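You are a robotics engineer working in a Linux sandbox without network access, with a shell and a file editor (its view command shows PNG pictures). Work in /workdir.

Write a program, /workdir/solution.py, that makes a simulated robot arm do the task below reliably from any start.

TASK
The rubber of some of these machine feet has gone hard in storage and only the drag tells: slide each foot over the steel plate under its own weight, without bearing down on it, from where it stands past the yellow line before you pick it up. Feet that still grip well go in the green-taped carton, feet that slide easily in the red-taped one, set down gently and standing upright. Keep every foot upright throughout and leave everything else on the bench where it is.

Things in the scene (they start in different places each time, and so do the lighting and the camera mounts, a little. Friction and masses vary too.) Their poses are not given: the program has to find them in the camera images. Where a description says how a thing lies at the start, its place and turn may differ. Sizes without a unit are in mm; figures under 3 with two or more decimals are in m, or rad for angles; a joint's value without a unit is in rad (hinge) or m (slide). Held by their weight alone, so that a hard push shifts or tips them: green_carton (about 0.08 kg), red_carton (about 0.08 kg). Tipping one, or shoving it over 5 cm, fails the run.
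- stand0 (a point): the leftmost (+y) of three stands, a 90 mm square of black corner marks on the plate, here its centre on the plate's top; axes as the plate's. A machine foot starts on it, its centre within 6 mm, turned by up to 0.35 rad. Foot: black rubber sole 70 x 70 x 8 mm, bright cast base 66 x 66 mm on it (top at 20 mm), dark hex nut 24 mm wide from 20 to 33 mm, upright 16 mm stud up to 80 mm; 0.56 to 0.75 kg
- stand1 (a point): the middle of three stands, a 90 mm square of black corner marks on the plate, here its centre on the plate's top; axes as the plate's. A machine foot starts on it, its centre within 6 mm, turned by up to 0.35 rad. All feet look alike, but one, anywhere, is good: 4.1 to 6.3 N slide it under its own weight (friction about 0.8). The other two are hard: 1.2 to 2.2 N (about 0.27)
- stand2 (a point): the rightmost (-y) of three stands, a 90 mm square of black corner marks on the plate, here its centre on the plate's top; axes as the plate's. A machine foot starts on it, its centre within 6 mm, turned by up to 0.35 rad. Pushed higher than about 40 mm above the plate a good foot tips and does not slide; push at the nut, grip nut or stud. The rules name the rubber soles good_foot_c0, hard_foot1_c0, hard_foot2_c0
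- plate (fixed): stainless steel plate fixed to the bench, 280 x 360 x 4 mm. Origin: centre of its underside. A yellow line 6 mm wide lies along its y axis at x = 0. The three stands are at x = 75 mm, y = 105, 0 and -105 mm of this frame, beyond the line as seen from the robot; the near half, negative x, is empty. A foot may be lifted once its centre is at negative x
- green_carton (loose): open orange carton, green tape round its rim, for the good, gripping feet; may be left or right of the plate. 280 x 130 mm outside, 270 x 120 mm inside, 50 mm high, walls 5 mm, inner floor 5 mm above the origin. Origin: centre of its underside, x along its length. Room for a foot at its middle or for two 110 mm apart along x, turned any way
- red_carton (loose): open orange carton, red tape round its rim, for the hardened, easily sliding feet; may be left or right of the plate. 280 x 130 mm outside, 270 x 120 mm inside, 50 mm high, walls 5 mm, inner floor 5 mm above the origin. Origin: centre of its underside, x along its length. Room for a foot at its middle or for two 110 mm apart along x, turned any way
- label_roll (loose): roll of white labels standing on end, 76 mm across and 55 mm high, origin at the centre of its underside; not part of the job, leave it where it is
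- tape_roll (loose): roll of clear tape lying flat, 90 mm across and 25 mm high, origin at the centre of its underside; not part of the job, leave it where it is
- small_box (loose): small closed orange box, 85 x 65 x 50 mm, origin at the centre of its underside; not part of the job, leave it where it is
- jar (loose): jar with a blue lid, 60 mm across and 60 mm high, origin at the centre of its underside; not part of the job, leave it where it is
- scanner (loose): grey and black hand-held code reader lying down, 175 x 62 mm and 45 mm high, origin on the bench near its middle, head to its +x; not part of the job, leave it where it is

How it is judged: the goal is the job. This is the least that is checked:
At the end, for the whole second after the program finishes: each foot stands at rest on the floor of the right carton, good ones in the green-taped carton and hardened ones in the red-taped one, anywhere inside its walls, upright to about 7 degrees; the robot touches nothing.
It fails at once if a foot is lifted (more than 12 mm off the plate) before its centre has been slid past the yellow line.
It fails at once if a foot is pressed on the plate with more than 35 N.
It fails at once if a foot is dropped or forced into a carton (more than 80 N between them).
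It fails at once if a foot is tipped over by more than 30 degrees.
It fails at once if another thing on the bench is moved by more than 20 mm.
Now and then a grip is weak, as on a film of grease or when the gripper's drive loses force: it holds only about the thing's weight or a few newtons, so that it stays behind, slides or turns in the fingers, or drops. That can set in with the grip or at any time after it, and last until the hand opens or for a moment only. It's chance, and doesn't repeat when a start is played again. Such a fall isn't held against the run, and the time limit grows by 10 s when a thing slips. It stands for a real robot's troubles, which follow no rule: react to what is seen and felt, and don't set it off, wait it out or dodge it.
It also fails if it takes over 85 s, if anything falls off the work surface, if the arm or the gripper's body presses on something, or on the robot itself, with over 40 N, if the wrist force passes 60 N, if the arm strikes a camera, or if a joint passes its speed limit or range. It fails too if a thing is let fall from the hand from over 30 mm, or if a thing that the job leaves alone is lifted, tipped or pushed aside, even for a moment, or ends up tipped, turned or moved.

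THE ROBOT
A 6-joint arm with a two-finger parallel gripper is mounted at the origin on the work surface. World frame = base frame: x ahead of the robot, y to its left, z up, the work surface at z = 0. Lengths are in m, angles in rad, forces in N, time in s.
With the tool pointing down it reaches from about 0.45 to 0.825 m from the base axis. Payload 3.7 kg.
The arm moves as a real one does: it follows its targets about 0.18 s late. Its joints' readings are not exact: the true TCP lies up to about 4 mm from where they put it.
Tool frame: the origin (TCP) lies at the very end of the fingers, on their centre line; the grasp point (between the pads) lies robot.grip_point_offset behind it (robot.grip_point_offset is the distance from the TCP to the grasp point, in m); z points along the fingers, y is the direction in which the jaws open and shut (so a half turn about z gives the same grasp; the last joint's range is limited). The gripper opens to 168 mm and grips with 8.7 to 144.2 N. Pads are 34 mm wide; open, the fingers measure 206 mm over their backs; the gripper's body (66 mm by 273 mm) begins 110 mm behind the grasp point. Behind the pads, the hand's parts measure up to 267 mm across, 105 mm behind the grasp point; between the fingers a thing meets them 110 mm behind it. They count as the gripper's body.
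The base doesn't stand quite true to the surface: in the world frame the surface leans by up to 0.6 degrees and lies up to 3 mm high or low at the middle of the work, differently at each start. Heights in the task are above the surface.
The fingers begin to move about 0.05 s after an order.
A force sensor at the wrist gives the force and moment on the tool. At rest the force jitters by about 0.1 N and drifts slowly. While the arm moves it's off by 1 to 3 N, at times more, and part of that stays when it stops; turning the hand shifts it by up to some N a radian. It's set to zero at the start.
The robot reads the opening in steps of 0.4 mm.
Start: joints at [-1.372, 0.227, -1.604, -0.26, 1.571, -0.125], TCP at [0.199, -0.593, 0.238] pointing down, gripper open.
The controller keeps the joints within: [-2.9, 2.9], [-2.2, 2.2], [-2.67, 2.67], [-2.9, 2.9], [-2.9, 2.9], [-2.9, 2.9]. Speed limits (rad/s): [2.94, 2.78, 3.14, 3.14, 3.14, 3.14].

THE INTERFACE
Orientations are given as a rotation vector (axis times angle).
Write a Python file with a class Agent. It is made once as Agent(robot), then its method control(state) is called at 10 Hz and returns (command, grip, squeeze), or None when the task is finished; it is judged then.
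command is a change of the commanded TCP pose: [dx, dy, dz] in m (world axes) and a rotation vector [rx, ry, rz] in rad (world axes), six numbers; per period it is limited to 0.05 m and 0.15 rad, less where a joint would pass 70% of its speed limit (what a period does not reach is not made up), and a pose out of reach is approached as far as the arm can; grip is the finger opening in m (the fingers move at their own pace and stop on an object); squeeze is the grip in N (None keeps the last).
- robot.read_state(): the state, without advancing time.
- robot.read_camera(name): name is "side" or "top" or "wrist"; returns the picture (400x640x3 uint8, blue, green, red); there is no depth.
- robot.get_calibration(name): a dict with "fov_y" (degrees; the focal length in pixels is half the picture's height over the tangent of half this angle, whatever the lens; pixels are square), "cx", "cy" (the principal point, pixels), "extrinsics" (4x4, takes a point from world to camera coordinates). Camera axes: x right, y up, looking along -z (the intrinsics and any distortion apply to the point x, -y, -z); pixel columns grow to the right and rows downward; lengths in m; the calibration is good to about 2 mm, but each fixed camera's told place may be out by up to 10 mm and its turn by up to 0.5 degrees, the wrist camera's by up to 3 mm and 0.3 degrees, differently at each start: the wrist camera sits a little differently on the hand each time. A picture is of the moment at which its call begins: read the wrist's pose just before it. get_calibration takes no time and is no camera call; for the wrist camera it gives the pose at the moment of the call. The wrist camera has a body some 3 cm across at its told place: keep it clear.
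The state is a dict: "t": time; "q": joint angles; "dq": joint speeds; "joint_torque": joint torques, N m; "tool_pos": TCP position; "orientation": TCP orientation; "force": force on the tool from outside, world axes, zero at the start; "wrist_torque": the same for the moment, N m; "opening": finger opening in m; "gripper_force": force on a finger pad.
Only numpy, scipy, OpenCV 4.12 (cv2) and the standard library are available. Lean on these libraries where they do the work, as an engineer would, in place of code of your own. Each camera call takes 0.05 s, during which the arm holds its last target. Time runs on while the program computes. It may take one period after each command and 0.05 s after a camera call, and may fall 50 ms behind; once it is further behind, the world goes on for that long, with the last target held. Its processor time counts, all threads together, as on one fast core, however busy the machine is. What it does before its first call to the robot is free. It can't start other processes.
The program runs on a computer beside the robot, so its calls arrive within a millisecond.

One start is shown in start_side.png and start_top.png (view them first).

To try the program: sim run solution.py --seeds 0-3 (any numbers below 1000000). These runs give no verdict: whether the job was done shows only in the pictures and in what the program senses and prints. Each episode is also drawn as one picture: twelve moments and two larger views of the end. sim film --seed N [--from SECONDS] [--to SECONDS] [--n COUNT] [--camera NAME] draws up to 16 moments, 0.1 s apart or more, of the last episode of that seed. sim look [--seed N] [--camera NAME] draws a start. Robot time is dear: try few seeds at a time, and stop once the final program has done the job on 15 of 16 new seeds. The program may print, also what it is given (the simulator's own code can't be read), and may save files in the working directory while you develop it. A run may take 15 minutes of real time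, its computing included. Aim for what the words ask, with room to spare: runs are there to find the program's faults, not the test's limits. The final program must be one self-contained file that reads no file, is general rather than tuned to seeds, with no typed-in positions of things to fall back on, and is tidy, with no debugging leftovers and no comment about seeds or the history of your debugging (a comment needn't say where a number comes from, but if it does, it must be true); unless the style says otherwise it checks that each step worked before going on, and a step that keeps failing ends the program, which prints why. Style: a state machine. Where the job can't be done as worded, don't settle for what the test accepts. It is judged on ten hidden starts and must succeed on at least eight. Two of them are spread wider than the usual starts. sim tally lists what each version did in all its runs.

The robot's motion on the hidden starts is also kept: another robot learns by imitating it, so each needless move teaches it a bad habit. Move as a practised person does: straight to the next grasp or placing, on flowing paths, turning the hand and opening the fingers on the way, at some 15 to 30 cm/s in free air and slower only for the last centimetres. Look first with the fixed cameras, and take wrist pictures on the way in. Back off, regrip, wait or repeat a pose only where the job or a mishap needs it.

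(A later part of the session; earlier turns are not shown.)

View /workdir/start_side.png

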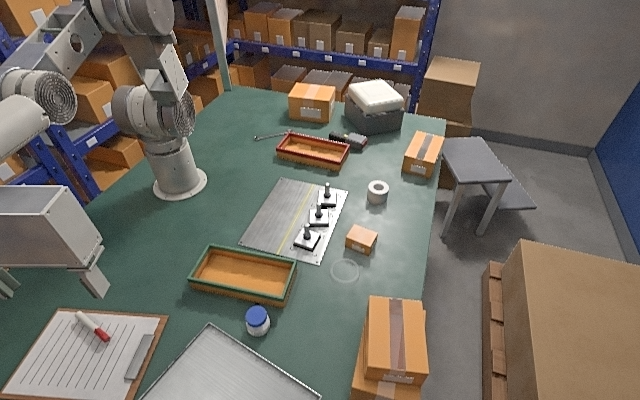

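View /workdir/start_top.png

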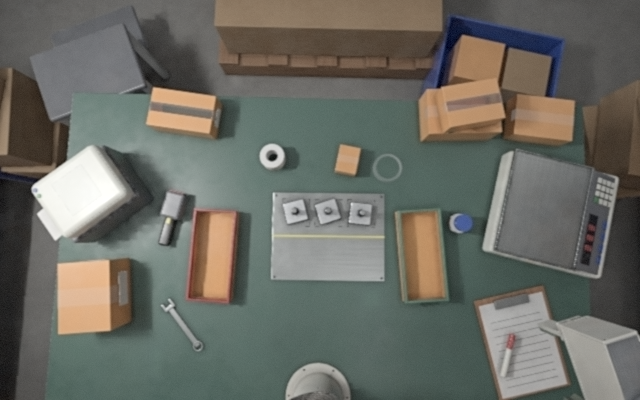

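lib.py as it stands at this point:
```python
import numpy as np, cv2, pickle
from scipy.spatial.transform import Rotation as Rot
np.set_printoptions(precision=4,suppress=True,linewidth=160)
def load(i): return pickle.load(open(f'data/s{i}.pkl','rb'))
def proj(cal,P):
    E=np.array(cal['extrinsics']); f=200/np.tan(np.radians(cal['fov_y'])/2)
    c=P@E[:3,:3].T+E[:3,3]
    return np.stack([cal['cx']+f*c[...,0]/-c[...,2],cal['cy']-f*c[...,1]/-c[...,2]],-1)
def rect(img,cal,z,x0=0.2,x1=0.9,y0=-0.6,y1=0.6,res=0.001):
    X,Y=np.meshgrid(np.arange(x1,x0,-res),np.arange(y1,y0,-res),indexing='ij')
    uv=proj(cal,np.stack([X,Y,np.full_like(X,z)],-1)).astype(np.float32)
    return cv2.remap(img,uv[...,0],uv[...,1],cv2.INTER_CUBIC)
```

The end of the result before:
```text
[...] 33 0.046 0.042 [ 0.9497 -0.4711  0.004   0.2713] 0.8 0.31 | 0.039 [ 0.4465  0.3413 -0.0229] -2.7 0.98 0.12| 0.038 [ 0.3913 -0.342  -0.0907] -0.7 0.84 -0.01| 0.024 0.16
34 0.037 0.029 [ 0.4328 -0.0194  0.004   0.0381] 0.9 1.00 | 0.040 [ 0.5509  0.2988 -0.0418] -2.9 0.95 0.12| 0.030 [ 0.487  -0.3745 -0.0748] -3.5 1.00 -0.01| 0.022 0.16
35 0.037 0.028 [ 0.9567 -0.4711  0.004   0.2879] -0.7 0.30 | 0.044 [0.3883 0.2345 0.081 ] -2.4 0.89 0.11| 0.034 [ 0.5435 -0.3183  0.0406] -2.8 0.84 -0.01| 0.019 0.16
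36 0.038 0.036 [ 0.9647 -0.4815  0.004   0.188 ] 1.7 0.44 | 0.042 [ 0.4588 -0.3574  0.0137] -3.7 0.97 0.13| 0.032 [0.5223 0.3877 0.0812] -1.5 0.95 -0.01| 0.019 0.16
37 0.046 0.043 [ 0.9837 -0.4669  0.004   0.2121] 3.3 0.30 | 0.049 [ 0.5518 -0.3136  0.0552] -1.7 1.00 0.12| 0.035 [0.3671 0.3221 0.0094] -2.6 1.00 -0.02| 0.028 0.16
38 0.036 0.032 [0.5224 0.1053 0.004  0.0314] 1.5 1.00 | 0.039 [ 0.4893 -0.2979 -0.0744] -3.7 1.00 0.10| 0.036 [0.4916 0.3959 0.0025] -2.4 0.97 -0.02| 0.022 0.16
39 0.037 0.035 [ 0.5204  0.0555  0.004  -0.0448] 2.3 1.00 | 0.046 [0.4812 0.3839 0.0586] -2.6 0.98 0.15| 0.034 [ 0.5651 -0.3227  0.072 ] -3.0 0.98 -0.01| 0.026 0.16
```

```bash
cd /workdir; (cat vis.py; cat <<'E'
import pickle,time
from scipy.spatial.transform import Rotation as Rot
def hand(yaw):
    return Rot.from_matrix(rot_z(yaw)@np.array([[0,-1,0],[-1,0,0],[0,0,-1.]]))
class Agent:
    def __init__(s,robot):
        s.r=robot; s.log=[]; s.gen=s.run(); s.grip=0.168; s.shoot=True; s.tag=''
    def move(s,p,yaw,T,smooth=True):
        p0=s.p.copy(); R0=s.R; d=(hand(yaw)*R0.inv()).as_rotvec(); n=int(round(T*10))
        for k in range(1,n+1):
            u=k/n
            if smooth: u=u*u*(3-2*u)
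            q=p0+(p-p0)*u; R=Rot.from_rotvec(d*u)*R0
            c=np.r_[q-s.p,(R*s.R.inv()).as_rotvec()]; s.p=q; s.R=R
            yield c
    def run(s):
        st=s.r.read_state(); s.p=st['tool_pos'].copy(); s.R=Rot.from_rotvec(st['orientation'])
        s.top=(s.r.read_camera('top'),s.r.get_calibration('top')); v=View(*s.top)
        ch=-np.abs(v.red)
        p=search_rectangles(v,ch,(0.28,0.36),0.004,1)[0][1]
        p,g,q=fit_rectangle(v,v.red,(0.28,0.36),p); s.plate=p; print(p,q)
        P=lambda *a: place(p,a); yaw=p[3]; s.grip=0.056
        yield from s.move(P(0.075,-0.105,0.15),yaw,2.6)
        yield from s.move(P(0.075,-0.105,0.10),yaw,0.7)
        yield from s.move(P(0.075,0.105,0.11),yaw,1.3)
        s.shoot=False
        yield from s.move(P(-0.01,0.0,0.11),yaw,1.)
        yield from s.move(P(-0.01,0.0,0.035),yaw,1.)
        s.tag='rest'; yield from s.move(s.p,yaw,0.6)
        s.tag='a'; yield from s.move(P(-0.08,0.0,0.035),yaw,1.4,False)
        s.tag='rest'; yield from s.move(s.p,yaw,1.)
        s.tag='b'; yield from s.move(P(-0.01,0.0,0.035),yaw,.7,False)
        s.tag='rest'; yield from s.move(s.p,yaw,1.)
        s.tag='close'; s.grip=0.0; yield from s.move(s.p,yaw,1.)
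    def control(s,st):
        c=next(s.gen,None)
        if c is None:
            pickle.dump(dict(log=s.log,top=s.top,plate=s.plate),open('data/p1_%d.pkl'%(s.plate[0]*1e4),'wb')); return None
        e=dict(st,cmd=s.p.copy(),tag=s.tag)
        if s.shoot and len(s.log)>10 and len(s.log)%2==0:
            cal=s.r.get_calibration('wrist'); e['pic']=(s.r.read_camera('wrist'),cal)
        s.log.append(e)
        return c,s.grip,20
E
) > probe1.py; sim run probe1.py --seeds 0-2
```

```text
seed 0: ran (14.59 s, 0.09 s of it while the program computed)
  peaks (forces smoothed over 0.04 s; joint_speed as a share of its limit): {'wrist_N': 1.95, 'joint_speed': 0.24}
  printed:
    [ 0.4292636  -0.03747359  0.004      -0.12144556] 1.0
seed 1: ran (14.58 s, 0.08 s of it while the program computed)
  peaks (forces smoothed over 0.04 s; joint_speed as a share of its limit): {'wrist_N': 2.21, 'joint_speed': 0.23}
  printed:
    [ 0.51505872 -0.020436    0.004       0.10922975] 1.0
seed 2: ran (14.58 s, 0.08 s of it while the program computed)
  peaks (forces smoothed over 0.04 s; joint_speed as a share of its limit): {'wrist_N': 2.43, 'joint_speed': 0.29}
  printed:
    [ 0.60748507  0.01182142  0.004      -0.10110152] 1.0
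seed 0 drawn, picture: /workdir/pics/film_43_0.png
seed 1 drawn, picture: /workdir/pics/film_43_1.png
seed 2 drawn, picture: /workdir/pics/film_43_2.png
3 run
```

```bash
cd /workdir; python3 - <<'E'
from lib import *
import glob
np.set_printoptions(precision=3,suppress=True,linewidth=200)
fs=sorted(glob.glob('data/p1_*'))
for f in fs[:2]:
    d=pickle.load(open(f,'rb')); print(f)
    for e in d['log'][::1]:
        if e['tag'] or int(e['t']*10)%4==0: print(f"{e['t']:.2f}",e['tag'],e['cmd'],e['tool_pos'],e['force'],e['wrist_torque'],round(e['opening'],4),round(e['gripper_force'],2),e['q'][[1,2,3,5]])
d=pickle.load(open(fs[0],'rb'))
im=[e['pic'][0] for e in d['log'] if 'pic' in e]; print(len(im))
im=im[2:17]
cv2.imwrite('m.png',np.vstack([np.hstack(im[i:i+3]) for i in range(0,15,3)]))
E
```

View /workdir/m.png

View /workdir/pics/film_43_0.png

```text
data/p1_4292.pkl
0.00  [ 0.2   -0.59   0.237] [ 0.199 -0.592  0.238] [0. 0. 0.] [-0.    -0.001  0.   ] 0.1679 0.0 [ 0.227 -1.605 -0.26  -0.125]
0.44  [ 0.217 -0.564  0.232] [ 0.201 -0.588  0.236] [-0.789 -1.201  0.248] [-0.099  0.082 -0.002] 0.1358 0.0 [ 0.219 -1.619 -0.265 -0.113]
0.84  [ 0.265 -0.492  0.219] [ 0.232 -0.543  0.229] [-0.633 -1.416 -0.066] [-0.062  0.06   0.   ] 0.0733 0.0 [ 0.134 -1.744 -0.308 -0.002]
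1.24  [ 0.328 -0.397  0.201] [ 0.286 -0.462  0.215] [-1.129  0.662 -0.195] [-0.011  0.029 -0.001] 0.0561 0.0 [ 0.01  -1.927 -0.367  0.218]
2.09  [ 0.439 -0.23   0.169] [ 0.402 -0.287  0.182] [ 0.013 -0.661 -0.107] [-0.07   0.061 -0.006] 0.0561 0.0 [-0.101 -2.143 -0.475  0.778]
2.49  [ 0.472 -0.179  0.159] [ 0.448 -0.217  0.169] [-0.105  0.132 -1.031] [ 0.065 -0.029 -0.007] 0.0561 0.0 [-0.067 -2.158 -0.523  1.013]
2.84  [ 0.49  -0.153  0.154] [ 0.475 -0.173  0.159] [ 0.6   -0.582 -0.085] [-0.001 -0.004 -0.007] 0.0561 0.0 [-0.023 -2.148 -0.555  1.162]
3.24  [ 0.491 -0.151  0.144] [ 0.49  -0.152  0.155] [ 1.141 -0.138  0.34 ] [ 0.051 -0.026  0.01 ] 0.0561 0.0 [ 0.008 -2.133 -0.571  1.237]
4.09  [ 0.493 -0.138  0.105] [ 0.491 -0.151  0.106] [ 0.838 -0.551 -0.486] [-0.033 -0.024  0.   ] 0.0561 0.0 [ 0.117 -2.202 -0.747  1.243]
4.49  [ 0.499 -0.082  0.107] [ 0.495 -0.127  0.106] [ 1.048 -0.417 -0.194] [-0.078 -0.024  0.006] 0.0561 0.0 [ 0.109 -2.215 -0.755  1.288]
4.84  [ 0.508 -0.011  0.111] [ 0.501 -0.072  0.109] [ 0.737 -2.126  0.172] [-0.154 -0.017 -0.001] 0.0561 0.0 [ 0.091 -2.224 -0.745  1.398]
5.24  [0.515 0.044 0.113] [0.51  0.003 0.113] [ 1.286 -0.898  0.046] [0.078 0.002 0.011] 0.0561 0.0 [ 0.091 -2.209 -0.73   1.543]
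5.69  [0.506 0.048 0.114] [0.516 0.053 0.115] [1.423 0.546 0.508] [ 0.113 -0.053 -0.007] 0.0561 0.0 [ 0.111 -2.177 -0.716  1.644]
6.09  [ 0.454 -0.003  0.114] [0.49  0.031 0.115] [ 1.981  0.804 -0.331] [ 0.055 -0.07   0.002] 0.0561 0.0 [ 0.032 -2.262 -0.722  1.598]
6.49  [ 0.419 -0.036  0.114] [ 0.438 -0.02   0.116] [-0.931 -0.857 -1.141] [-0.069  0.086  0.004] 0.0561 0.0 [-0.14  -2.419 -0.711  1.471]
6.89  [ 0.419 -0.036  0.088] [ 0.421 -0.036  0.111] [ 0.862 -0.371  1.975] [0.008 0.006 0.006] 0.0561 0.0 [-0.182 -2.474 -0.725  1.422]
7.29  [ 0.419 -0.036  0.047] [ 0.42  -0.036  0.073] [ 0.011 -0.709 -0.567] [-0.012 -0.004  0.002] 0.0561 0.0 [-0.047 -2.528 -0.908  1.42 ]
7.59 rest [ 0.419 -0.036  0.039] [ 0.418 -0.036  0.045] [ 0.91  -0.151 -1.153] [ 0.    -0.028 -0.001] 0.0561 0.0 [ 0.073 -2.556 -1.052  1.42 ]
7.69 rest [ 0.419 -0.036  0.039] [ 0.418 -0.036  0.04 ] [ 0.55   0.195 -0.87 ] [ 0.027 -0.005  0.005] 0.0561 0.0 [ 0.093 -2.56  -1.076  1.42 ]
7.79 rest [ 0.419 -0.036  0.039] [ 0.419 -0.036  0.04 ] [ 0.977  0.313 -0.603] [ 0.009 -0.015  0.003] 0.0561 0.0 [ 0.099 -2.561 -1.086  1.42 ]
7.89 rest [ 0.419 -0.036  0.039] [ 0.42  -0.037  0.04 ] [ 1.288 -0.059  0.319] [-0.009 -0.027  0.   ] 0.0561 0.0 [ 0.099 -2.562 -1.09   1.42 ]
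7.99 rest [ 0.419 -0.036  0.039] [ 0.42  -0.037  0.041] [ 0.76  -0.468 -0.11 ] [-0.011 -0.014  0.002] 0.0561 0.0 [ 0.099 -2.562 -1.092  1.42 ]
8.09 rest [ 0.419 -0.036  0.039] [ 0.42  -0.037  0.041] [ 0.946 -0.014  0.041] [-0.003 -0.004 -0.009] 0.0561 0.0 [ 0.099 -2.562 -1.092  1.42 ]
8.19 a [ 0.414 -0.036  0.039] [ 0.42  -0.037  0.041] [ 1.07  -0.079  0.173] [ 0.001 -0.02  -0.003] 0.0561 0.0 [ 0.1   -2.562 -1.092  1.42 ]
8.29 a [ 0.409 -0.035  0.039] [ 0.419 -0.037  0.04 ] [ 1.812 -0.417  0.259] [-0.035 -0.094  0.003] 0.0561 0.0 [ 0.1   -2.563 -1.093  1.42 ]
8.39 a [ 0.404 -0.034  0.039] [ 0.416 -0.036  0.039] [ 0.942 -0.406  0.074] [-0.001 -0.047 -0.001] 0.0561 0.0 [ 0.096 -2.571 -1.094  1.419]
8.49 a [ 0.399 -0.034  0.039] [ 0.412 -0.036  0.039] [ 0.997 -0.132  0.044] [ 0.    -0.019 -0.001] 0.0561 0.0 [ 0.084 -2.585 -1.096  1.417]
8.59 a [ 0.395 -0.033  0.039] [ 0.408 -0.035  0.04 ] [ 0.993 -0.421 -0.663] [ 0.003 -0.009  0.001] 0.0561 0.0 [ 0.07  -2.599 -1.098  1.415]
8.69 a [ 0.39  -0.033  0.039] [ 0.403 -0.035  0.04 ] [ 0.775 -0.514 -0.115] [-0.011 -0.008  0.003] 0.0561 0.0 [ 0.056 -2.615 -1.1    1.414]
8.79 a [ 0.385 -0.032  0.039] [ 0.398 -0.034  0.04 ] [ 1.543 -0.257 -0.176] [ 0.    -0.014 -0.01 ] 0.0561 0.0 [ 0.042 -2.63  -1.102  1.412]
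8.89 a [ 0.38  -0.031  0.039] [ 0.393 -0.034  0.04 ] [ 0.621 -0.693 -0.243] [ 0.001 -0.001  0.009] 0.0561 0.0 [ 0.028 -2.645 -1.103  1.41 ]
8.99 a [ 0.375 -0.031  0.039] [ 0.388 -0.033  0.04 ] [ 0.179 -0.842  0.528] [ 0.015  0.044 -0.006] 0.0561 0.0 [ 0.014 -2.66  -1.103  1.408]
9.09 a [ 0.37  -0.03   0.039] [ 0.385 -0.032  0.041] [-0.06  -0.7    0.046] [ 0.001  0.034 -0.004] 0.0561 0.0 [ 0.    -2.668 -1.096  1.407]
9.19 a [ 0.365 -0.03   0.039] [ 0.383 -0.032  0.042] [ 0.971 -0.98   0.026] [-0.014 -0.017  0.002] 0.0561 0.0 [-0.013 -2.67  -1.083  1.406]
9.29 a [ 0.36  -0.029  0.039] [ 0.381 -0.031  0.043] [ 1.342 -0.423 -0.314] [-0.011 -0.041 -0.   ] 0.0561 0.0 [-0.025 -2.671 -1.068  1.406]
9.39 a [ 0.355 -0.028  0.039] [ 0.379 -0.031  0.044] [ 0.481 -0.21  -0.171] [ 0.001 -0.032 -0.006] 0.0561 0.0 [-0.038 -2.671 -1.052  1.406]
9.49 a [ 0.35  -0.028  0.039] [ 0.377 -0.031  0.045] [ 0.706 -0.371 -0.305] [-0.005 -0.052  0.002] 0.0561 0.0 [-0.051 -2.671 -1.035  1.406]
9.59 rest [ 0.35  -0.028  0.039] [ 0.375 -0.031  0.046] [ 1.342 -0.494  0.203] [-0.008 -0.054 -0.001] 0.0561 0.0 [-0.065 -2.672 -1.018  1.406]
9.69 rest [ 0.35  -0.028  0.039] [ 0.374 -0.03   0.047] [ 0.851 -0.631 -0.256] [-0.017 -0.032  0.   ] 0.0561 0.0 [-0.078 -2.672 -1.002  1.406]
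9.79 rest [ 0.35  -0.028  0.039] [ 0.373 -0.03   0.048] [ 0.679 -0.436  0.102] [-0.021 -0.074 -0.006] 0.0561 0.0 [-0.086 -2.672 -0.994  1.406]
9.89 rest [ 0.35  -0.028  0.039] [ 0.373 -0.03   0.048] [ 0.411 -0.682 -0.128] [-0.026 -0.06   0.007] 0.0561 0.0 [-0.087 -2.672 -0.991  1.406]
9.99 rest [ 0.35  -0.028  0.039] [ 0.372 -0.03   0.048] [ 0.63  -0.543  0.055] [-0.03 -0.07 -0.01] 0.0561 0.0 [-0.087 -2.672 -0.99   1.406]
10.09 rest [ 0.35  -0.028  0.039] [ 0.372 -0.03   0.048] [ 0.682 -0.536  0.223] [-0.01  -0.069 -0.001] 0.0561 0.0 [-0.087 -2.672 -0.99   1.406]
10.19 rest [ 0.35  -0.028  0.039] [ 0.372 -0.03   0.048] [ 0.995 -0.29   0.271] [-0.012 -0.078 -0.005] 0.0561 0.0 [-0.087 -2.672 -0.989  1.406]
10.29 rest [ 0.35  -0.028  0.039] [ 0.372 -0.03   0.048] [ 0.867 -0.699  0.108] [-0.023 -0.08  -0.007] 0.0561 0.0 [-0.087 -2.672 -0.989  1.406]
10.39 rest [ 0.35  -0.028  0.039] [ 0.372 -0.03   0.048] [ 0.839 -0.401 -0.178] [-0.013 -0.083  0.007] 0.0561 0.0 [-0.087 -2.672 -0.989  1.406]
10.49 rest [ 0.35  -0.028  0.039] [ 0.372 -0.03   0.048] [ 0.851 -0.547 -0.065] [-0.009 -0.062 -0.005] 0.0561 0.0 [-0.088 -2.672 -0.989  1.406]
10.59 b [ 0.36  -0.029  0.039] [ 0.372 -0.03   0.048] [ 0.974 -0.271  0.165] [-0.02  -0.075 -0.004] 0.0561 0.0 [-0.088 -2.672 -0.989  1.406]
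10.69 b [ 0.37  -0.03   0.039] [ 0.373 -0.03   0.048] [-0.365 -0.082  0.049] [0.019 0.108 0.002] 0.0561 0.0 [-0.087 -2.671 -0.989  1.406]
10.79 b [ 0.38  -0.031  0.039] [ 0.378 -0.031  0.048] [-1.585 -1.397  0.392] [ 0.002  0.043 -0.001] 0.0561 0.0 [-0.072 -2.656 -0.991  1.409]
10.89 b [ 0.39  -0.033  0.039] [ 0.386 -0.032  0.048] [ 1.278 -0.869  0.154] [-0.022 -0.062  0.001] 0.0561 0.0 [-0.042 -2.63  -0.994  1.412]
10.99 b [ 0.399 -0.034  0.039] [ 0.395 -0.033  0.047] [ 0.575 -0.292 -0.81 ] [-0.001 -0.07   0.01 ] 0.0561 0.0 [-0.009 -2.6   -0.995  1.416]
11.09 b [ 0.409 -0.035  0.039] [ 0.405 -0.034  0.047] [ 0.711 -1.317 -0.617] [-0.013 -0.059 -0.002] 0.0561 0.0 [ 0.022 -2.57  -0.995  1.42 ]
11.19 b [ 0.419 -0.036  0.039] [ 0.415 -0.035  0.047] [-0.15   0.358 -0.519] [ 0.006 -0.081 -0.004] 0.0561 0.0 [ 0.05  -2.54  -0.995  1.423]
11.29 rest [ 0.419 -0.036  0.039] [ 0.425 -0.037  0.048] [-0.085 -0.78  -0.151] [-0.019 -0.058 -0.004] 0.0561 0.0 [ 0.077 -2.509 -0.992  1.427]
11.39 rest [ 0.419 -0.036  0.039] [ 0.435 -0.038  0.047] [ 2.106 -0.603  0.014] [-0.031 -0.25  -0.004] 0.0561 0.0 [ 0.103 -2.48  -0.988  1.43 ]
11.49 rest [ 0.419 -0.036  0.039] [ 0.439 -0.038  0.047] [ 1.173 -0.083 -1.388] [-0.008 -0.151  0.001] 0.0561 0.0 [ 0.117 -2.465 -0.985  1.431]
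11.59 rest [ 0.419 -0.036  0.039] [ 0.44  -0.038  0.047] [0.913 0.12  0.4  ] [ 0.002 -0.121  0.002] 0.0561 0.0 [ 0.119 -2.46  -0.984  1.432]
11.69 rest [ 0.419 -0.036  0.039] [ 0.441 -0.039  0.047] [-0.258 -0.223 -0.607] [0.032 0.133 0.005] 0.0561 0.37 [ 0.119 -2.459 -0.983  1.432]
11.79 rest [ 0.419 -0.036  0.039] [ 0.441 -0.039  0.048] [ 0.216 -0.268 -1.086] [ 0.009  0.126 -0.001] 0.0561 0.36 [ 0.119 -2.458 -0.983  1.432]
11.89 rest [ 0.419 -0.036  0.039] [ 0.442 -0.039  0.048] [ 0.539 -0.502 -1.119] [ 0.006  0.134 -0.   ] 0.0561 0.36 [ 0.119 -2.458 -0.983  1.432]
11.99 rest [ 0.419 -0.036  0.039] [ 0.442 -0.039  0.048] [ 0.469 -0.193 -1.014] [-0.     0.136 -0.002] 0.0561 0.36 [ 0.119 -2.458 -0.983  1.432]
12.09 rest [ 0.419 -0.036  0.039] [ 0.442 -0.039  0.048] [ 0.506 -0.254 -0.954] [-0.007  0.145 -0.01 ] 0.0561 0.35 [ 0.119 -2.457 -0.983  1.432]
12.19 rest [ 0.419 -0.036  0.039] [ 0.442 -0.039  0.048] [ 0.305 -0.332 -1.167] [-0.015  0.145 -0.012] 0.0561 0.35 [ 0.119 -2.457 -0.983  1.432]
12.29 close [ 0.419 -0.036  0.039] [ 0.442 -0.039  0.048] [ 0.1   -0.303 -0.861] [-0.028  0.13  -0.007] 0.0561 0.37 [ 0.119 -2.457 -0.983  1.432]
12.39 close [ 0.419 -0.036  0.039] [ 0.442 -0.039  0.048] [ 0.877 -0.13  -0.386] [ 0.002 -0.077 -0.007] 0.0527 0.0 [ 0.12  -2.457 -0.983  1.432]
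12.49 close [ 0.419 -0.036  0.039] [ 0.442 -0.039  0.048] [ 0.961 -0.074 -0.169] [-0.015 -0.084  0.006] 0.0393 0.0 [ 0.12  -2.457 -0.983  1.432]
12.59 close [ 0.419 -0.036  0.039] [ 0.442 -0.039  0.048] [ 0.883 -0.063 -0.454] [-0.007 -0.087  0.001] 0.0236 0.0 [ 0.12  -2.457 -0.983  1.432]
12.69 close [ 0.419 -0.036  0.039] [ 0.442 -0.039  0.048] [ 0.908 -0.198 -0.372] [-0.001 -0.068  0.003] 0.0082 0.0 [ 0.12  -2.457 -0.983  1.432]
12.79 close [ 0.419 -0.036  0.039] [ 0.442 -0.039  0.048] [ 1.04   0.03  -0.253] [-0.003 -0.081 -0.004] 0.0011 0.0 [ 0.12  -2.457 -0.983  1.432]
12.89 close [ 0.419 -0.036  0.039] [ 0.442 -0.039  0.048] [ 0.977 -0.169 -0.222] [-0.006 -0.073 -0.005] 0.0004 0.0 [ 0.12  -2.457 -0.983  1.432]
12.99 close [ 0.419 -0.036  0.039] [ 0.442 -0.039  0.048] [ 1.078 -0.194 -0.038] [ 0.005 -0.078 -0.002] 0.0004 0.0 [ 0.12  -2.457 -0.983  1.432]
13.09 close [ 0.419 -0.036  0.039] [ 0.442 -0.039  0.048] [ 1.003 -0.069 -0.269] [-0.003 -0.078 -0.001] 0.0004 0.0 [ 0.12  -2.457 -0.983  1.432]
13.19 close [ 0.419 -0.036  0.039] [ 0.442 -0.039  0.048] [ 1.176 -0.069 -0.313] [-0.011 -0.086 -0.011] 0.0004 0.0 [ 0.12  -2.457 -0.983  1.432]
data/p1_5150.pkl
0.00  [ 0.201 -0.59   0.237] [ 0.199 -0.592  0.238] [0. 0. 0.] [0.009 0.006 0.003] 0.1679 0.0 [ 0.227 -1.605 -0.26  -0.125]
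0.43  [ 0.224 -0.562  0.232] [ 0.203 -0.587  0.236] [-0.857 -0.732  0.022] [-0.104  0.097  0.   ] 0.1358 0.0 [ 0.219 -1.619 -0.265 -0.113]
0.83  [ 0.29  -0.485  0.219] [ 0.244 -0.539  0.229] [-1.394 -0.786  0.277] [-0.07   0.06   0.001] 0.0733 0.0 [ 0.138 -1.739 -0.307 -0.006]
1.23  [ 0.377 -0.382  0.201] [ 0.319 -0.452  0.215] [-0.766  0.454 -0.021] [-0.013  0.043 -0.006] 0.0561 0.0 [ 0.038 -1.897 -0.367  0.212]
2.08  [ 0.529 -0.201  0.169] [ 0.478 -0.262  0.181] [0.375 0.596 0.117] [-0.083  0.1   -0.006] 0.0561 0.0 [ 0.057 -1.99  -0.478  0.75 ]
2.48  [ 0.575 -0.147  0.159] [ 0.54  -0.187  0.168] [ 0.789  0.863 -1.076] [ 0.084 -0.011  0.009] 0.0561 0.0 [ 0.156 -1.925 -0.511  0.955]
2.83  [ 0.599 -0.119  0.154] [ 0.579 -0.141  0.16 ] [-0.096  0.086  0.441] [ 0.014  0.021 -0.007] 0.0561 0.0 [ 0.236 -1.855 -0.521  1.079]
3.23  [ 0.601 -0.117  0.144] [ 0.6   -0.119  0.155] [ 0.527  0.605 -0.299] [ 0.052 -0.028  0.017] 0.0561 0.0 [ 0.284 -1.809 -0.523  1.138]
4.08  [ 0.6   -0.103  0.105] [ 0.601 -0.117  0.107] [-0.139 -0.034 -0.716] [-0.034  0.004 -0.009] 0.0561 0.0 [ 0.371 -1.866 -0.665  1.143]
4.48  [ 0.594 -0.048  0.107] [ 0.599 -0.093  0.106] [ 0.082 -0.325  0.474] [-0.061  0.013  0.001] 0.0561 0.0 [ 0.355 -1.892 -0.677  1.18 ]
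4.83  [0.586 0.023 0.111] [ 0.593 -0.037  0.109] [ 0.031 -1.122  0.321] [-0.145  0.008  0.001] 0.0561 0.0 [ 0.32  -1.931 -0.681  1.269]
5.23  [0.58  0.079 0.113] [0.585 0.038 0.113] [ 0.136  2.19  -0.426] [0.077 0.03  0.001] 0.0561 0.0 [ 0.293 -1.956 -0.679  1.391]
5.68  [0.571 0.08  0.114] [0.578 0.088 0.114] [-0.413  1.484 -0.646] [0.144 0.054 0.005] 0.0561 0.0 [ 0.287 -1.955 -0.671  1.478]
6.08  [0.531 0.018 0.114] [0.558 0.06  0.115] [ 1.4   -0.028  0.653] [ 0.052 -0.031  0.002] 0.0561 0.0 [ 0.226 -2.035 -0.689  1.431]
6.48  [ 0.505 -0.022  0.114] [ 0.519 -0.002  0.116] [-0.468 -1.136 -0.845] [-0.096  0.071  0.007] 0.0561 0.0 [ 0.109 -2.175 -0.715  1.311]
6.88  [ 0.505 -0.022  0.088] [ 0.507 -0.021  0.111] [0.175 0.209 0.769] [ 0.     0.024 -0.006] 0.0561 0.0 [ 0.087 -2.223 -0.742  1.266]
7.28  [ 0.505 -0.022  0.047] [ 0.505 -0.021  0.073] [-0.2   -1.199 -0.374] [ 0.011  0.024 -0.013] 0.0561 0.0 [ 0.189 -2.264 -0.882  1.264]
7.58 rest [ 0.505 -0.022  0.039] [ 0.504 -0.021  0.045] [-0.461  0.104 -0.722] [-0.001  0.018 -0.005] 0.0561 0.0 [ 0.275 -2.285 -0.986  1.264]
7.68 rest [ 0.505 -0.022  0.039] [ 0.504 -0.021  0.041] [-0.059 -0.671 -0.39 ] [ 0.001  0.025 -0.004] 0.0561 0.0 [ 0.289 -2.288 -1.003  1.264]
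7.78 rest [ 0.505 -0.022  0.039] [ 0.505 -0.022  0.04 ] [-0.114 -0.415  0.313] [-0.007  0.031  0.001] 0.0561 0.0 [ 0.293 -2.289 -1.01   1.264]
7.88 rest [ 0.505 -0.022  0.039] [ 0.506 -0.022  0.041] [ 0.074 -0.031  0.214] [ 0.007  0.001 -0.002] 0.0561 0.0 [ 0.293 -2.289 -1.013  1.264]
7.98 rest [ 0.505 -0.022  0.039] [ 0.506 -0.022  0.041] [-0.019 -0.303  0.313] [ 0.004  0.024 -0.001] 0.0561 0.0 [ 0.293 -2.289 -1.014  1.264]
8.08 rest [ 0.505 -0.022  0.039] [ 0.506 -0.022  0.041] [-0.064 -0.108  0.476] [-0.006  0.011 -0.   ] 0.0561 0.0 [ 0.294 -2.289 -1.014  1.264]
8.18 a [ 0.5   -0.022  0.039] [ 0.505 -0.022  0.04 ] [0.23  0.007 0.281] [0.01  0.019 0.002] 0.0561 0.0 [ 0.294 -2.29  -1.014  1.264]
8.28 a [ 0.495 -0.023  0.039] [ 0.505 -0.022  0.04 ] [0.227 0.2   0.814] [-0.002 -0.056  0.003] 0.0561 0.0 [ 0.294 -2.291 -1.015  1.264]
8.38 a [ 0.49  -0.023  0.039] [ 0.502 -0.022  0.039] [0.024 0.212 0.409] [ 0.012 -0.033  0.   ] 0.0561 0.0 [ 0.291 -2.299 -1.018  1.262]
8.48 a [ 0.485 -0.024  0.039] [ 0.498 -0.023  0.039] [ 0.32   0.442 -0.461] [ 0.005  0.022 -0.004] 0.0561 0.0 [ 0.282 -2.313 -1.022  1.26 ]
8.58 a [ 0.48  -0.024  0.039] [ 0.493 -0.023  0.04 ] [ 0.05   0.505 -0.261] [ 0.002  0.019 -0.002] 0.0561 0.0 [ 0.27  -2.329 -1.028  1.257]
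8.68 a [ 0.475 -0.025  0.039] [ 0.489 -0.024  0.04 ] [ 0.091  0.031 -0.379] [ 0.01   0.016 -0.009] 0.0561 0.0 [ 0.259 -2.345 -1.033  1.254]
8.78 a [ 0.47  -0.025  0.039] [ 0.484 -0.024  0.04 ] [ 0.336  0.362 -0.316] [ 0.014  0.015 -0.009] 0.0561 0.0 [ 0.248 -2.361 -1.039  1.251]
8.88 a [ 0.465 -0.026  0.039] [ 0.479 -0.025  0.04 ] [-0.211 -0.426 -0.137] [0.001 0.008 0.002] 0.0561 0.0 [ 0.238 -2.377 -1.044  1.247]
8.98 a [ 0.46  -0.026  0.039] [ 0.474 -0.026  0.04 ] [-0.16   0.032 -0.263] [ 0.013  0.017 -0.002] 0.0561 0.0 [ 0.227 -2.393 -1.049  1.244]
9.08 a [ 0.455 -0.027  0.039] [ 0.469 -0.026  0.04 ] [ 0.356 -0.535 -0.128] [0.008 0.012 0.008] 0.0561 0.0 [ 0.216 -2.409 -1.054  1.24 ]
9.18 a [ 0.45  -0.028  0.039] [ 0.464 -0.027  0.04 ] [0.303 0.313 0.225] [0.006 0.015 0.003] 0.0561 0.0 [ 0.205 -2.424 -1.059  1.237]
9.28 a [ 0.445 -0.028  0.039] [ 0.459 -0.027  0.04 ] [0.127 0.563 0.108] [-0.002  0.017  0.001] 0.0561 0.0 [ 0.194 -2.44  -1.064  1.233]
9.38 a [ 0.441 -0.029  0.039] [ 0.454 -0.028  0.04 ] [-0.871 -0.159 -0.215] [ 0.014  0.015 -0.003] 0.0561 0.0 [ 0.182 -2.456 -1.068  1.23 ]
9.48 a [ 0.436 -0.029  0.039] [ 0.449 -0.028  0.04 ] [ 0.024  0.159 -0.274] [-0.001  0.018 -0.01 ] 0.0561 0.0 [ 0.171 -2.472 -1.073  1.226]
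9.58 rest [ 0.436 -0.029  0.039] [ 0.444 -0.029  0.04 ] [-0.348  0.937  0.804] [ 0.015  0.017 -0.011] 0.0561 0.0 [ 0.159 -2.488 -1.077  1.222]
9.68 rest [ 0.436 -0.029  0.039] [ 0.439 -0.029  0.04 ] [-0.253 -0.214 -0.005] [ 0.008  0.097 -0.   ] 0.0561 0.0 [ 0.148 -2.502 -1.08   1.218]
9.78 rest [ 0.436 -0.029  0.039] [ 0.437 -0.03   0.04 ] [-0.819 -0.292  0.537] [-0.001  0.065 -0.011] 0.0561 0.0 [ 0.142 -2.51  -1.082  1.216]
9.88 rest [ 0.436 -0.029  0.039] [ 0.436 -0.03   0.04 ] [-0.5   -0.094 -0.002] [ 0.004  0.026 -0.019] 0.0561 0.0 [ 0.141 -2.512 -1.083  1.216]
9.98 rest [ 0.436 -0.029  0.039] [ 0.436 -0.03   0.04 ] [-0.493  0.125 -0.328] [ 0.012  0.023 -0.013] 0.0561 0.0 [ 0.141 -2.513 -1.083  1.215]
10.08 rest [ 0.436 -0.029  0.039] [ 0.436 -0.03   0.04 ] [-0.041 -0.139  0.024] [ 0.013  0.014 -0.008] 0.0561 0.0 [ 0.141 -2.513 -1.083  1.215]
10.18 rest [ 0.436 -0.029  0.039] [ 0.436 -0.03   0.04 ] [-0.139  0.024  0.119] [-0.     0.02  -0.015] 0.0561 0.0 [ 0.141 -2.513 -1.083  1.215]
10.28 rest [ 0.436 -0.029  0.039] [ 0.436 -0.03   0.04 ] [ 0.018 -0.216 -0.155] [ 0.01   0.021 -0.004] 0.0561 0.0 [ 0.141 -2.513 -1.083  1.215]
10.38 rest [ 0.436 -0.029  0.039] [ 0.436 -0.03   0.04 ] [ 0.017 -0.207 -0.022] [ 0.016  0.013 -0.008] 0.0561 0.0 [ 0.14  -2.513 -1.083  1.215]
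10.48 rest [ 0.436 -0.029  0.039] [ 0.436 -0.03   0.04 ] [-0.005 -0.065  0.213] [0.012 0.028 0.002] 0.0561 0.0 [ 0.14  -2.513 -1.083  1.215]
10.58 b [ 0.445 -0.028  0.039] [ 0.436 -0.03   0.04 ] [ 0.084 -0.079  0.064] [ 0.013  0.013 -0.007] 0.0561 0.0 [ 0.14  -2.514 -1.083  1.215]
10.68 b [ 0.455 -0.027  0.039] [ 0.436 -0.03   0.04 ] [-2.061 -0.451 -0.455] [ 0.008  0.23  -0.008] 0.0561 0.0 [ 0.14  -2.513 -1.083  1.215]
10.78 b [ 0.465 -0.026  0.039] [ 0.441 -0.03   0.041] [-0.772  1.156  0.074] [-0.029  0.113  0.012] 0.0561 0.0 [ 0.15  -2.497 -1.08   1.219]
10.88 b [ 0.475 -0.025  0.039] [ 0.45  -0.029  0.041] [-0.407 -0.377 -0.123] [-0.002  0.026 -0.017] 0.0561 0.0 [ 0.171 -2.469 -1.072  1.226]
10.98 b [ 0.485 -0.024  0.039] [ 0.459 -0.027  0.04 ] [-0.161 -0.203  0.498] [ 0.009  0.037 -0.003] 0.0561 0.0 [ 0.195 -2.439 -1.063  1.233]
11.08 b [ 0.495 -0.023  0.039] [ 0.469 -0.026  0.039] [-1.607 -0.168  1.079] [0.006 0.018 0.001] 0.0561 0.0 [ 0.218 -2.408 -1.054  1.24 ]
11.18 b [ 0.505 -0.022  0.039] [ 0.479 -0.025  0.039] [-0.598  0.375  0.429] [ 0.002  0.025 -0.012] 0.0561 0.0 [ 0.24  -2.376 -1.044  1.247]
11.28 rest [ 0.505 -0.022  0.039] [ 0.489 -0.024  0.039] [-0.118  0.456  0.233] [ 0.     0.006 -0.001] 0.0561 0.0 [ 0.261 -2.344 -1.033  1.253]
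11.38 rest [ 0.505 -0.022  0.039] [ 0.498 -0.023  0.039] [1.342 0.259 0.82 ] [ 0.009 -0.15  -0.008] 0.0561 0.0 [ 0.282 -2.313 -1.023  1.259]
11.48 rest [ 0.505 -0.022  0.039] [ 0.502 -0.022  0.039] [ 0.709  0.061 -0.462] [ 0.013 -0.081 -0.007] 0.0561 0.0 [ 0.293 -2.297 -1.018  1.262]
11.58 rest [ 0.505 -0.022  0.039] [ 0.504 -0.022  0.039] [0.168 0.249 0.223] [ 0.019 -0.025 -0.004] 0.0561 0.0 [ 0.295 -2.293 -1.015  1.264]
11.68 rest [ 0.505 -0.022  0.039] [ 0.505 -0.022  0.04 ] [-0.369 -0.448 -0.337] [-0.007  0.018 -0.004] 0.0561 0.0 [ 0.295 -2.291 -1.015  1.264]
11.78 rest [ 0.505 -0.022  0.039] [ 0.505 -0.022  0.04 ] [-0.137 -0.112 -0.537] [-0.006  0.009 -0.005] 0.0561 0.0 [ 0.295 -2.29  -1.014  1.264]
11.88 rest [ 0.505 -0.022  0.039] [ 0.505 -0.022  0.04 ] [-0.379 -0.216 -0.279] [0.002 0.02  0.002] 0.0561 0.0 [ 0.295 -2.29  -1.014  1.264]
11.98 rest [ 0.505 -0.022  0.039] [ 0.505 -0.022  0.04 ] [-0.092 -0.441 -0.365] [ 0.008  0.018 -0.006] 0.0561 0.0 [ 0.295 -2.29  -1.014  1.264]
12.08 rest [ 0.505 -0.022  0.039] [ 0.505 -0.022  0.04 ] [-0.099 -0.472 -0.301] [0.002 0.016 0.003] 0.0561 0.0 [ 0.295 -2.29  -1.014  1.264]
12.18 rest [ 0.505 -0.022  0.039] [ 0.505 -0.022  0.04 ] [-0.2   -0.376 -0.256] [-0.009  0.023 -0.008] 0.0561 0.0 [ 0.295 -2.29  -1.014  1.264]
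12.28 close [ 0.505 -0.022  0.039] [ 0.505 -0.022  0.04 ] [-0.164 -0.315 -0.197] [ 0.007  0.034 -0.004] 0.0561 0.0 [ 0.295 -2.29  -1.014  1.264]
12.38 close [ 0.505 -0.022  0.039] [ 0.505 -0.022  0.04 ] [-0.206 -0.442 -0.267] [0.014 0.014 0.002] 0.0527 0.0 [ 0.295 -2.29  -1.014  1.264]
12.48 close [ 0.505 -0.022  0.039] [ 0.505 -0.022  0.04 ] [-0.318 -0.409 -0.07 ] [ 0.002  0.014 -0.012] 0.0393 0.0 [ 0.295 -2.29  -1.014  1.264]
12.58 close [ 0.505 -0.022  0.039] [ 0.505 -0.022  0.04 ] [-0.206 -0.268 -0.286] [ 0.004  0.018 -0.006] 0.0236 0.0 [ 0.295 -2.29  -1.014  1.264]
12.68 close [ 0.505 -0.022  0.039] [ 0.505 -0.022  0.04 ] [-0.206 -0.373 -0.105] [ 0.009  0.019 -0.004] 0.0082 0.0 [ 0.295 -2.29  -1.014  1.264]
12.78 close [ 0.505 -0.022  0.039] [ 0.505 -0.022  0.04 ] [-0.438 -0.233  0.016] [-0.006  0.012  0.002] 0.0011 0.0 [ 0.295 -2.29  -1.014  1.264]
12.88 close [ 0.505 -0.022  0.039] [ 0.505 -0.022  0.04 ] [-0.136 -0.277 -0.057] [0.005 0.014 0.005] 0.0004 0.0 [ 0.295 -2.29  -1.014  1.264]
12.98 close [ 0.505 -0.022  0.039] [ 0.505 -0.022  0.04 ] [-0.07  -0.299 -0.2  ] [0.003 0.012 0.004] 0.0004 0.0 [ 0.295 -2.29  -1.014  1.264]
13.08 close [ 0.505 -0.022  0.039] [ 0.505 -0.022  0.04 ] [-0.258 -0.242 -0.001] [-0.005  0.014 -0.002] 0.0004 0.0 [ 0.295 -2.29  -1.014  1.264]
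13.18 close [ 0.505 -0.022  0.039] [ 0.505 -0.022  0.04 ] [-0.169 -0.215 -0.059] [ 0.001  0.019 -0.006] 0.0004 0.0 [ 0.295 -2.29  -1.014  1.264]
17
```

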